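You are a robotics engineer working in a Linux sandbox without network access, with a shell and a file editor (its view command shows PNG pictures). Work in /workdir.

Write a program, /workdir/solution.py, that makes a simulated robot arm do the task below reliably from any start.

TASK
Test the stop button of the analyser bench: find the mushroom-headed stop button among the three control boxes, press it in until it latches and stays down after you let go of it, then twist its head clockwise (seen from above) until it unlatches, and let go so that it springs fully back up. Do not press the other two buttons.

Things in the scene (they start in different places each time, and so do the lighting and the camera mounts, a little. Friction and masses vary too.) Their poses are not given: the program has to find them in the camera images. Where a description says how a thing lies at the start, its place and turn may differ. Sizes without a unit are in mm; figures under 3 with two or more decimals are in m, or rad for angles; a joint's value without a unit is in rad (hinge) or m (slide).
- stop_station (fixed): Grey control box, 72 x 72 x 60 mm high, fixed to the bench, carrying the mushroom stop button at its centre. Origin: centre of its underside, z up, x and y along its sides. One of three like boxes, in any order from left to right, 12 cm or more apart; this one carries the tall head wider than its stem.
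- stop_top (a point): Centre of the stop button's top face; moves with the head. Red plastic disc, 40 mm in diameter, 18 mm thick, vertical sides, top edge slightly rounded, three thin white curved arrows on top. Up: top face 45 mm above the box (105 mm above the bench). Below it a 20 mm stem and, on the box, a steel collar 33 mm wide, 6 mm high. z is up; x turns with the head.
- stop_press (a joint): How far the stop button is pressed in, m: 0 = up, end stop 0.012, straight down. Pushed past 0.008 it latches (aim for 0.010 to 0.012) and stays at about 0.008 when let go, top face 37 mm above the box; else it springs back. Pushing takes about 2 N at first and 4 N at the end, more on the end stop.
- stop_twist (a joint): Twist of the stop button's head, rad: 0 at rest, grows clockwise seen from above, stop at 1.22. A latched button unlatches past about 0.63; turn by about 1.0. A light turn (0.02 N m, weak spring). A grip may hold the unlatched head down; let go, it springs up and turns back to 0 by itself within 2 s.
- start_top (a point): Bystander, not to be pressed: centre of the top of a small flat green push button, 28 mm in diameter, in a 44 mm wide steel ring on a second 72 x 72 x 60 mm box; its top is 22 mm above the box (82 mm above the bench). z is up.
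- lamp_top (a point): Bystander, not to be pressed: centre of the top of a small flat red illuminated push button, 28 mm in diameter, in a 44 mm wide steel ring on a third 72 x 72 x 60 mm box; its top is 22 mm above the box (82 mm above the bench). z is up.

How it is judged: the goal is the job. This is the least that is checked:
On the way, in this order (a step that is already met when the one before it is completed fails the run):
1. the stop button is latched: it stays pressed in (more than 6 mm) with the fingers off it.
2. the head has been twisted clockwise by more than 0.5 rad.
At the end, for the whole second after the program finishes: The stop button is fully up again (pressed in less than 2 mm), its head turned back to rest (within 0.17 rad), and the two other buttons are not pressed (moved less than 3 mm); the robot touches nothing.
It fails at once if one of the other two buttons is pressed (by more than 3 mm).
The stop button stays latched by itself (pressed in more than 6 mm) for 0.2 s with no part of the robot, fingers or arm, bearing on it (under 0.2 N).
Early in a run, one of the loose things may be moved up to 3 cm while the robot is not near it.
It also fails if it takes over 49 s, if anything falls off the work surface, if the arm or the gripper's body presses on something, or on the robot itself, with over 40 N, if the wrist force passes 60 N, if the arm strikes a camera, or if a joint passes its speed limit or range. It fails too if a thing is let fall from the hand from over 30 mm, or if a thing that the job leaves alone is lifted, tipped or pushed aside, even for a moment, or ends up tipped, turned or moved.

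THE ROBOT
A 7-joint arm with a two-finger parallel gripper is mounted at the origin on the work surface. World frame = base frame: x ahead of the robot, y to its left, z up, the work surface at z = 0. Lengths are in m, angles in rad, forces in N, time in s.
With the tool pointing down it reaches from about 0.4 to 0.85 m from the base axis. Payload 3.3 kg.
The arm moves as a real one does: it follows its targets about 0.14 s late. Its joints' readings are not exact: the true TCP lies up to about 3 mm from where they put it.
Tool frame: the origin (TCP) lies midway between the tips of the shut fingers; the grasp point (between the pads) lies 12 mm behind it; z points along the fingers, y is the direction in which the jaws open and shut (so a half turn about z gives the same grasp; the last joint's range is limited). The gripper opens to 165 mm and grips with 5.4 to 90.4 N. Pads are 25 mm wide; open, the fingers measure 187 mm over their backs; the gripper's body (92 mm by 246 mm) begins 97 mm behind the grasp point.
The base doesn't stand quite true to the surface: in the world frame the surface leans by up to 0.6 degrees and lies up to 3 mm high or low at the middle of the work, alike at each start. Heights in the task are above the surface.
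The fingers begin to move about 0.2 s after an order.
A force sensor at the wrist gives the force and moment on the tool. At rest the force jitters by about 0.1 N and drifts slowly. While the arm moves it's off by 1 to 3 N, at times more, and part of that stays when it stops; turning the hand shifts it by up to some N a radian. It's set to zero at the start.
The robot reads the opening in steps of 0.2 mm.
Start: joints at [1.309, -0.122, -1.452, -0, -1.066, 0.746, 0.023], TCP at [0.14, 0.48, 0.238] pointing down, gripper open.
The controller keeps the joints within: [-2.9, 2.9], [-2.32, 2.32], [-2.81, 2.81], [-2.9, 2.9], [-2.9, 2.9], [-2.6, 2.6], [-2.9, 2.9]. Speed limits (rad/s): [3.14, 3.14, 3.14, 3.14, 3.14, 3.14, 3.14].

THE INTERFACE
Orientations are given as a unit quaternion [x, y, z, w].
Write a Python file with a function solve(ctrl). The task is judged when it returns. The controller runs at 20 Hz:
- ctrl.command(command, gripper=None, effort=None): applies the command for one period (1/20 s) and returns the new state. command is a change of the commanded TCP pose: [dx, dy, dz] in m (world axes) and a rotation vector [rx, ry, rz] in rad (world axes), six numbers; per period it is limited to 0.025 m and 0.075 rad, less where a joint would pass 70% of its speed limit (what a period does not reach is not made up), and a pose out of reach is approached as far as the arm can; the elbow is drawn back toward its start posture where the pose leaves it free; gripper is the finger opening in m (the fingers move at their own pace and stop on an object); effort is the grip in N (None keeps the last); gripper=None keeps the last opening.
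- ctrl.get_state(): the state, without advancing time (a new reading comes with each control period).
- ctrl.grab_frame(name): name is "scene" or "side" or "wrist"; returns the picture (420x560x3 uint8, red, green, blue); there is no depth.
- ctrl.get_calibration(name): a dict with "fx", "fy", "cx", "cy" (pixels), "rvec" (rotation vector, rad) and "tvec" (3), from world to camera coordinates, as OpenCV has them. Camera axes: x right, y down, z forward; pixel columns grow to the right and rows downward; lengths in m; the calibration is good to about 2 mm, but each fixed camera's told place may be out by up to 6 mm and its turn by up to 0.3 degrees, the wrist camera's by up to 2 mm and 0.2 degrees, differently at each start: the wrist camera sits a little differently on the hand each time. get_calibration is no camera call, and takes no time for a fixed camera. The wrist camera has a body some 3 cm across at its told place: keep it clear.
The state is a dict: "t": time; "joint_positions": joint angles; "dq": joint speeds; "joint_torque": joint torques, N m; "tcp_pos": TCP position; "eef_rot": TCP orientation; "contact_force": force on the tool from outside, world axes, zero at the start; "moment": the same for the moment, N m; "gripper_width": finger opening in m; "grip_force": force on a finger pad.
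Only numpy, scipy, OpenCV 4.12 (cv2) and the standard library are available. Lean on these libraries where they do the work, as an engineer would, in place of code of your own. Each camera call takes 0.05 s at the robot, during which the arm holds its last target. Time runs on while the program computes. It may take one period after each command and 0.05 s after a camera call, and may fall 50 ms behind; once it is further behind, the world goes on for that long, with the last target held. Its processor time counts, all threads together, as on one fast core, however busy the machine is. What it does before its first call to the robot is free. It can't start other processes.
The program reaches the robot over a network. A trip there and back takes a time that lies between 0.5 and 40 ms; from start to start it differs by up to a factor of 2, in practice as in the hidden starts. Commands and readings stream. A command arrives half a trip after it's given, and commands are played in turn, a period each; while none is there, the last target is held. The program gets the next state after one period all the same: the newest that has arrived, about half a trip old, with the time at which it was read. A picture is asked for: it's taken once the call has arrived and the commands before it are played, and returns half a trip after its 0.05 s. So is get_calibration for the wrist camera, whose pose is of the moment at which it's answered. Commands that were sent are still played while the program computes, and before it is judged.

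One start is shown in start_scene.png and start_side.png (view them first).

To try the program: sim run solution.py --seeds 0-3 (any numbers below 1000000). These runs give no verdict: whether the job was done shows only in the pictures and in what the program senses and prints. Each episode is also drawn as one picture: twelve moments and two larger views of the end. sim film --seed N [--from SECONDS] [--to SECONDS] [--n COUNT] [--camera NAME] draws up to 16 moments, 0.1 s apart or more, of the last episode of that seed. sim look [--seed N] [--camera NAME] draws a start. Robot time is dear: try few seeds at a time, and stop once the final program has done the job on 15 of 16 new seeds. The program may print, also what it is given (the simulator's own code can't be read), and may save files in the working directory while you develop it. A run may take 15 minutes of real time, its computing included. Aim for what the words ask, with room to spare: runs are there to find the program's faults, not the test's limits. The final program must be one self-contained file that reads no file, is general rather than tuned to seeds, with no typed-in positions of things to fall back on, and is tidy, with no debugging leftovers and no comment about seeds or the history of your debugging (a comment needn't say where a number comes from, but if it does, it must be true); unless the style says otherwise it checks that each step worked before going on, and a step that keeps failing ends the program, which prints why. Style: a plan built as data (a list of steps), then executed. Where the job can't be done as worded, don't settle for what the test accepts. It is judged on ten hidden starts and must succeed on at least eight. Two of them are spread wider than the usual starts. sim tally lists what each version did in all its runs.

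View /workdir/start_scene.png

View /workdir/start_side.png

```bash
cd /workdir; ls -la; sim --help; sim run --help; sim look --help; sim film --help
```

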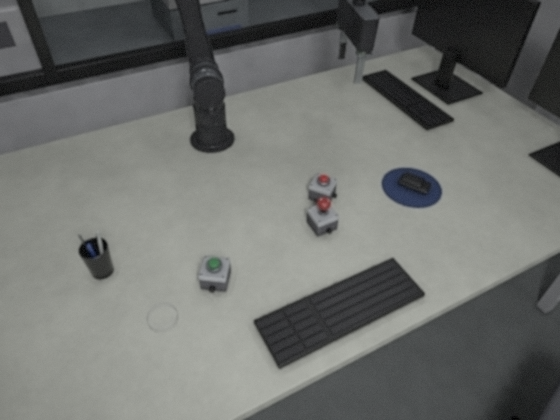

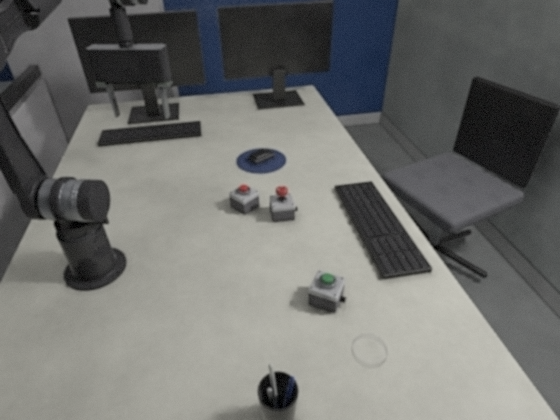

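```text
total 576
drwxr-xr-x  3 agent agent   4096 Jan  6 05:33 .
drwxr-xr-x 23 root  root    4096 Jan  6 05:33 ..
drwxr-xr-x  2 agent agent   4096 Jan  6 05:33 pics
-rw-r--r--  1 agent agent 275063 Jan  1  1970 start_scene.png
-rw-r--r--  1 agent agent 298872 Jan  1  1970 start_side.png
usage: sim [-h] {run,look,film,tally} ...

positional arguments:
  {run,look,film,tally}

options:
  -h, --help            show this help message and exit
usage: sim run [-h] [--seeds SEEDS] [--film] program

positional arguments:
  program

options:
  -h, --help     show this help message and exit
  --seeds SEEDS
  --film
usage: sim look [-h] [--seed SEED] [--camera CAMERA]

options:
  -h, --help       show this help message and exit
  --seed SEED
  --camera CAMERA
usage: sim film [-h] [--seed SEED] [--from START] [--to STOP] [--n N]
                [--camera CAMERA]

options:
  -h, --help       show this help message and exit
  --seed SEED
  --from START
  --to STOP
  --n N
  --camera CAMERA
```

```bash
cd /workdir; for s in 1 2 3; do sim look --seed $s; done; sim look --seed 1 --camera wrist; ls pics; nproc; python3 -c "import cv2,scipy;print(cv2.__version__,scipy.__version__)"
```

```text
picture: /workdir/pics/look_1.png
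picture: /workdir/pics/look_2.png
picture: /workdir/pics/look_3.png
picture: /workdir/pics/look_4.png
look_1.png
look_2.png
look_3.png
look_4.png
4
4.12.0 1.16.1
```

View /workdir/pics/look_1.png

View /workdir/pics/look_2.png

View /workdir/pics/look_3.png

View /workdir/pics/look_4.png

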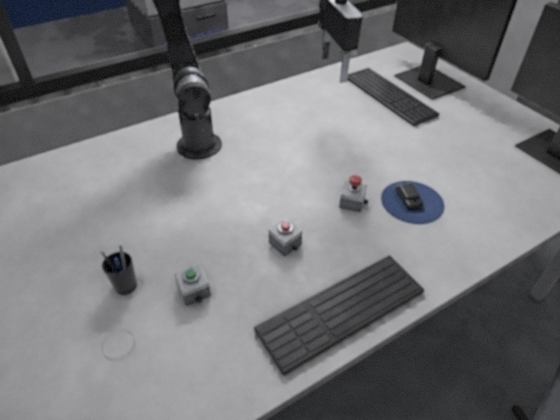

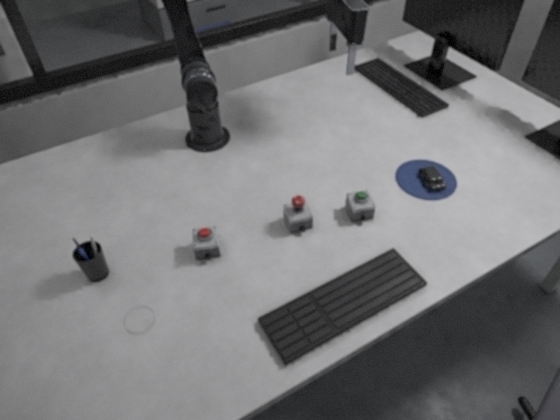

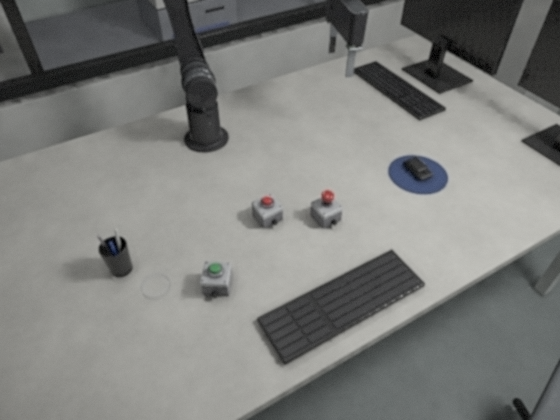

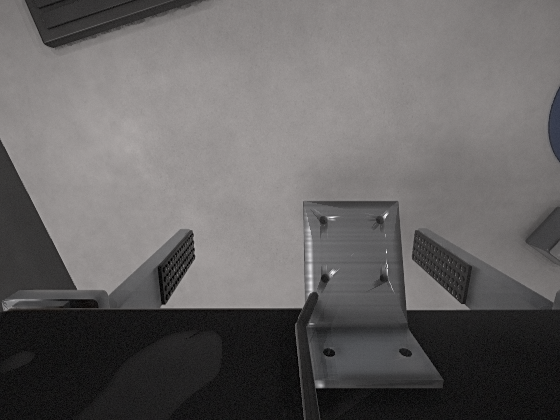

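```bash
cd /workdir; mkdir -p dev; cat > dev/probe.py <<'E'
import numpy as np, cv2, pickle
from scipy.spatial.transform import Rotation as R
def solve(ctrl):
    np.set_printoptions(precision=4,suppress=True)
    s=ctrl.get_state(); print(s)
    D={}
    for n in ("scene","side","wrist"):
        im=ctrl.grab_frame(n); c=ctrl.get_calibration(n); D[n]=(im,c)
        Rm=R.from_rotvec(c['rvec']).as_matrix(); C=-Rm.T@np.array(c['tvec'])
        print(n,c,C,Rm)
    Rt=R.from_quat(s['eef_rot']).as_matrix(); print(Rt)
    print('cam in tool',Rt.T@(C-s['tcp_pos']),Rt.T@Rm.T)
    import time
    pickle.dump(D,open('dev/p_%d.pkl'%int(time.time()*1000),'wb'))
E
sim run dev/probe.py --seeds 1-2; ls dev
```

```text
seed 1: ran (1.46 s)
  peaks (forces smoothed over 0.04 s; joint_speed as a share of its limit): {'wrist_N': 0.15, 'joint_speed': 0.0}
  printed:
    {'t': 0.0, 'joint_positions': array([ 1.3109, -0.1201, -1.4545,  0.0017, -1.0671,  0.7438,  0.0228]), 'dq': array([-0.0007,  0.0006, -0.0004,  0.0007, -0.0001,  0.0005,  0.0003]), 'joint_torque': array([  0.048 , -22.6145,  26.5984,  -1.1302,   2.4805,   0.1364,
             0.0332]), 'tcp_pos': array([0.1387, 0.4796, 0.2359]), 'eef_rot': array([-0.6006,  0.7995, -0.0005, -0.002 ]), 'contact_force': array([0., 0., 0.]), 'moment': array([ 0.0052, -0.0118,  0.0035]), 'grip_force': 0.0, 'gripper_width': 0.16531200000000001}
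    scene {'fx': 453.9133718223155, 'fy': 453.9133718223155, 'cx': 278.8183158588901, 'cy': 207.01449397142466, 'rvec': array([ 2.089 ,  1.1761, -0.4807]), 'tvec': array([-0.2931, -0.2273,  1.6553])} [ 1.2918 -0.4623  0.9975] [[ 0.5228  0.8523  0.0118]
     [ 0.6001 -0.3582 -0.7153]
     [-0.6054  0.381  -0.6987]]
    side {'fx': 397.19830629412786, 'fy': 397.19830629412786, 'cx': 272.86776326324707, 'cy': 210.16629749027075, 'rvec': array([ 2.2249, -0.2286,  0.0763]), 'tvec': array([-0.4898,  0.1544,  1.1101])} [ 0.3519 -0.8615  0.7938] [[ 0.9812 -0.1911 -0.0254]
     [-0.1376 -0.6018 -0.7867]
     [ 0.1351  0.7754 -0.6168]]
    wrist {'fx': 291.1779204671193, 'fy': 291.1779204671193, 'cx': 274.4958850529419, 'cy': 207.654989132013, 'rvec': array([-2.865 ,  0.4069,  0.0533]), 'tvec': array([0.0237, 0.4532, 0.5751])} [0.1399 0.5648 0.4451] [[ 0.9604 -0.2786 -0.0015]
     [-0.2696 -0.9306  0.2474]
     [-0.0704 -0.2372 -0.9689]]
    [[-0.2785 -0.9604 -0.0026]
     [-0.9604  0.2785 -0.0032]
     [ 0.0038  0.0016 -1.    ]]
    cam in tool [-0.0813  0.0229 -0.2096] [[ 0.0001  0.9698  0.2438]
     [-1.      0.0001 -0.0001]
     [-0.0001 -0.2438  0.9698]]
seed 2: ran (1.46 s)
  peaks (forces smoothed over 0.04 s; joint_speed as a share of its limit): {'wrist_N': 0.15, 'joint_speed': 0.0}
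  printed:
    {'t': 0.0, 'joint_positions': array([ 1.311 , -0.1201, -1.4545,  0.0017, -1.0671,  0.7438,  0.0228]), 'dq': array([ 0.0003,  0.0009, -0.0007, -0.0003, -0.0002,  0.0002,  0.0001]), 'joint_torque': array([  0.0424, -22.6479,  26.544 ,  -1.174 ,   2.4581,   0.1249,
            -0.0057]), 'tcp_pos': array([0.1387, 0.4796, 0.2359]), 'eef_rot': array([-0.6006,  0.7995, -0.0005, -0.002 ]), 'contact_force': array([0., 0., 0.]), 'moment': array([ 0.0013,  0.0068, -0.0037]), 'grip_force': 0.0, 'gripper_width': 0.16531200000000001}
    scene {'fx': 453.9133718223155, 'fy': 453.9133718223155, 'cx': 278.8183158588901, 'cy': 207.01449397142466, 'rvec': array([ 2.1089,  1.2078, -0.5049]), 'tvec': array([-0.2692, -0.2519,  1.676 ])} [ 1.3084 -0.4349  1.0217] [[ 0.502   0.8648 -0.0113]
     [ 0.6156 -0.3665 -0.6977]
     [-0.6075  0.3433 -0.7163]]
    side {'fx': 397.19830629412786, 'fy': 397.19830629412786, 'cx': 272.86776326324707, 'cy': 210.16629749027075, 'rvec': array([ 2.2512, -0.2077,  0.1094]), 'tvec': array([-0.5089,  0.1335,  1.1159])} [ 0.3482 -0.8577  0.8156] [[ 0.9824 -0.1868  0.0081]
     [-0.1124 -0.6248 -0.7727]
     [ 0.1494  0.7582 -0.6347]]
    wrist {'fx': 291.1779204671193, 'fy': 291.1779204671193, 'cx': 274.4958850529419, 'cy': 207.654989132013, 'rvec': array([-2.865 ,  0.4069,  0.0533]), 'tvec': array([0.0237, 0.4532, 0.5751])} [0.1399 0.5648 0.4451] [[ 0.9604 -0.2786 -0.0015]
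     [-0.2696 -0.9306  0.2474]
     [-0.0704 -0.2372 -0.9689]]
    [[-0.2785 -0.9604 -0.0026]
     [-0.9604  0.2785 -0.0032]
     [ 0.0038  0.0016 -1.    ]]
    cam in tool [-0.0813  0.0229 -0.2096] [[ 0.0001  0.9698  0.2438]
     [-1.      0.0001 -0.0001]
     [-0.0001 -0.2438  0.9698]]
2 run
p_1799213623152.pkl
p_1799213623194.pkl
probe.py
```

```bash
cd /workdir; cat > dev/a1.py <<'E'
import pickle,glob,cv2,numpy as np
from scipy.spatial.transform import Rotation as R
rows=[]
for f in sorted(glob.glob('dev/p_*.pkl')):
    D=pickle.load(open(f,'rb')); row=[]
    for n in('scene','side'):
        im,c=D[n]; x=cv2.GaussianBlur(im.astype(np.float32),(0,0),.7)
        red=(x[...,0]-x[...,1:].max(2))/(x[...,0]+20)
        k,l,st,ce=cv2.connectedComponentsWithStats((red>.2).astype(np.uint8))
        Rm=R.from_rotvec(c['rvec']).as_matrix(); C=-Rm.T@c['tvec']
        for i in range(1,k):
            d=Rm.T@[(ce[i,0]-c['cx'])/c['fx'],(ce[i,1]-c['cy'])/c['fy'],1]
            print(f,n,st[i],ce[i].round(1),red[l==i].max().round(2),im[l==i].mean(0).round(),(C+d*(.09-C[2])/d[2]).round(3))
            u,v=ce[i].astype(int); row.append(cv2.resize(im[v-20:v+30,u-25:u+25],None,fx=6,fy=6,interpolation=cv2.INTER_NEAREST))
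    rows.append(np.hstack(row[:4]))
cv2.imwrite('dev/o.png',np.vstack(rows)[...,::-1])
E
python3 dev/a1.py
```

View /workdir/dev/o.png

```text
dev/p_1799213623152.pkl scene [292 196  12  12 107] [297.9 201.3] 0.42 [116.  70.  71.] [0.526 0.071 0.09 ]
dev/p_1799213623152.pkl scene [199 228  11  10  87] [204.1 232.2] 0.49 [121.  68.  69.] [ 0.497 -0.211  0.09 ]
dev/p_1799213623152.pkl side [270 194  11   9  63] [274.9 197.1] 0.34 [121.  86.  85.] [0.537 0.069 0.09 ]
dev/p_1799213623152.pkl side [274 270   7   6  31] [277.2 272.5] 0.3 [149. 105. 104.] [ 0.485 -0.226  0.09 ]
dev/p_1799213623194.pkl scene [350 176  11  11  89] [355.1 180.6] 0.4 [123.  76.  78.] [0.527 0.293 0.09 ]
dev/p_1799213623194.pkl scene [284 227   4   3  11] [285.4 227.9] 0.25 [117.  81.  83.] [0.584 0.005 0.09 ]
dev/p_1799213623194.pkl side [260 157  12  11  89] [265.8 161.7] 0.41 [118.  71.  73.] [0.534 0.291 0.09 ]
dev/p_1799213623194.pkl side [289 210  10   9  72] [293.4 214.1] 0.45 [127.  76.  77.] [ 0.559 -0.007  0.09 ]
```

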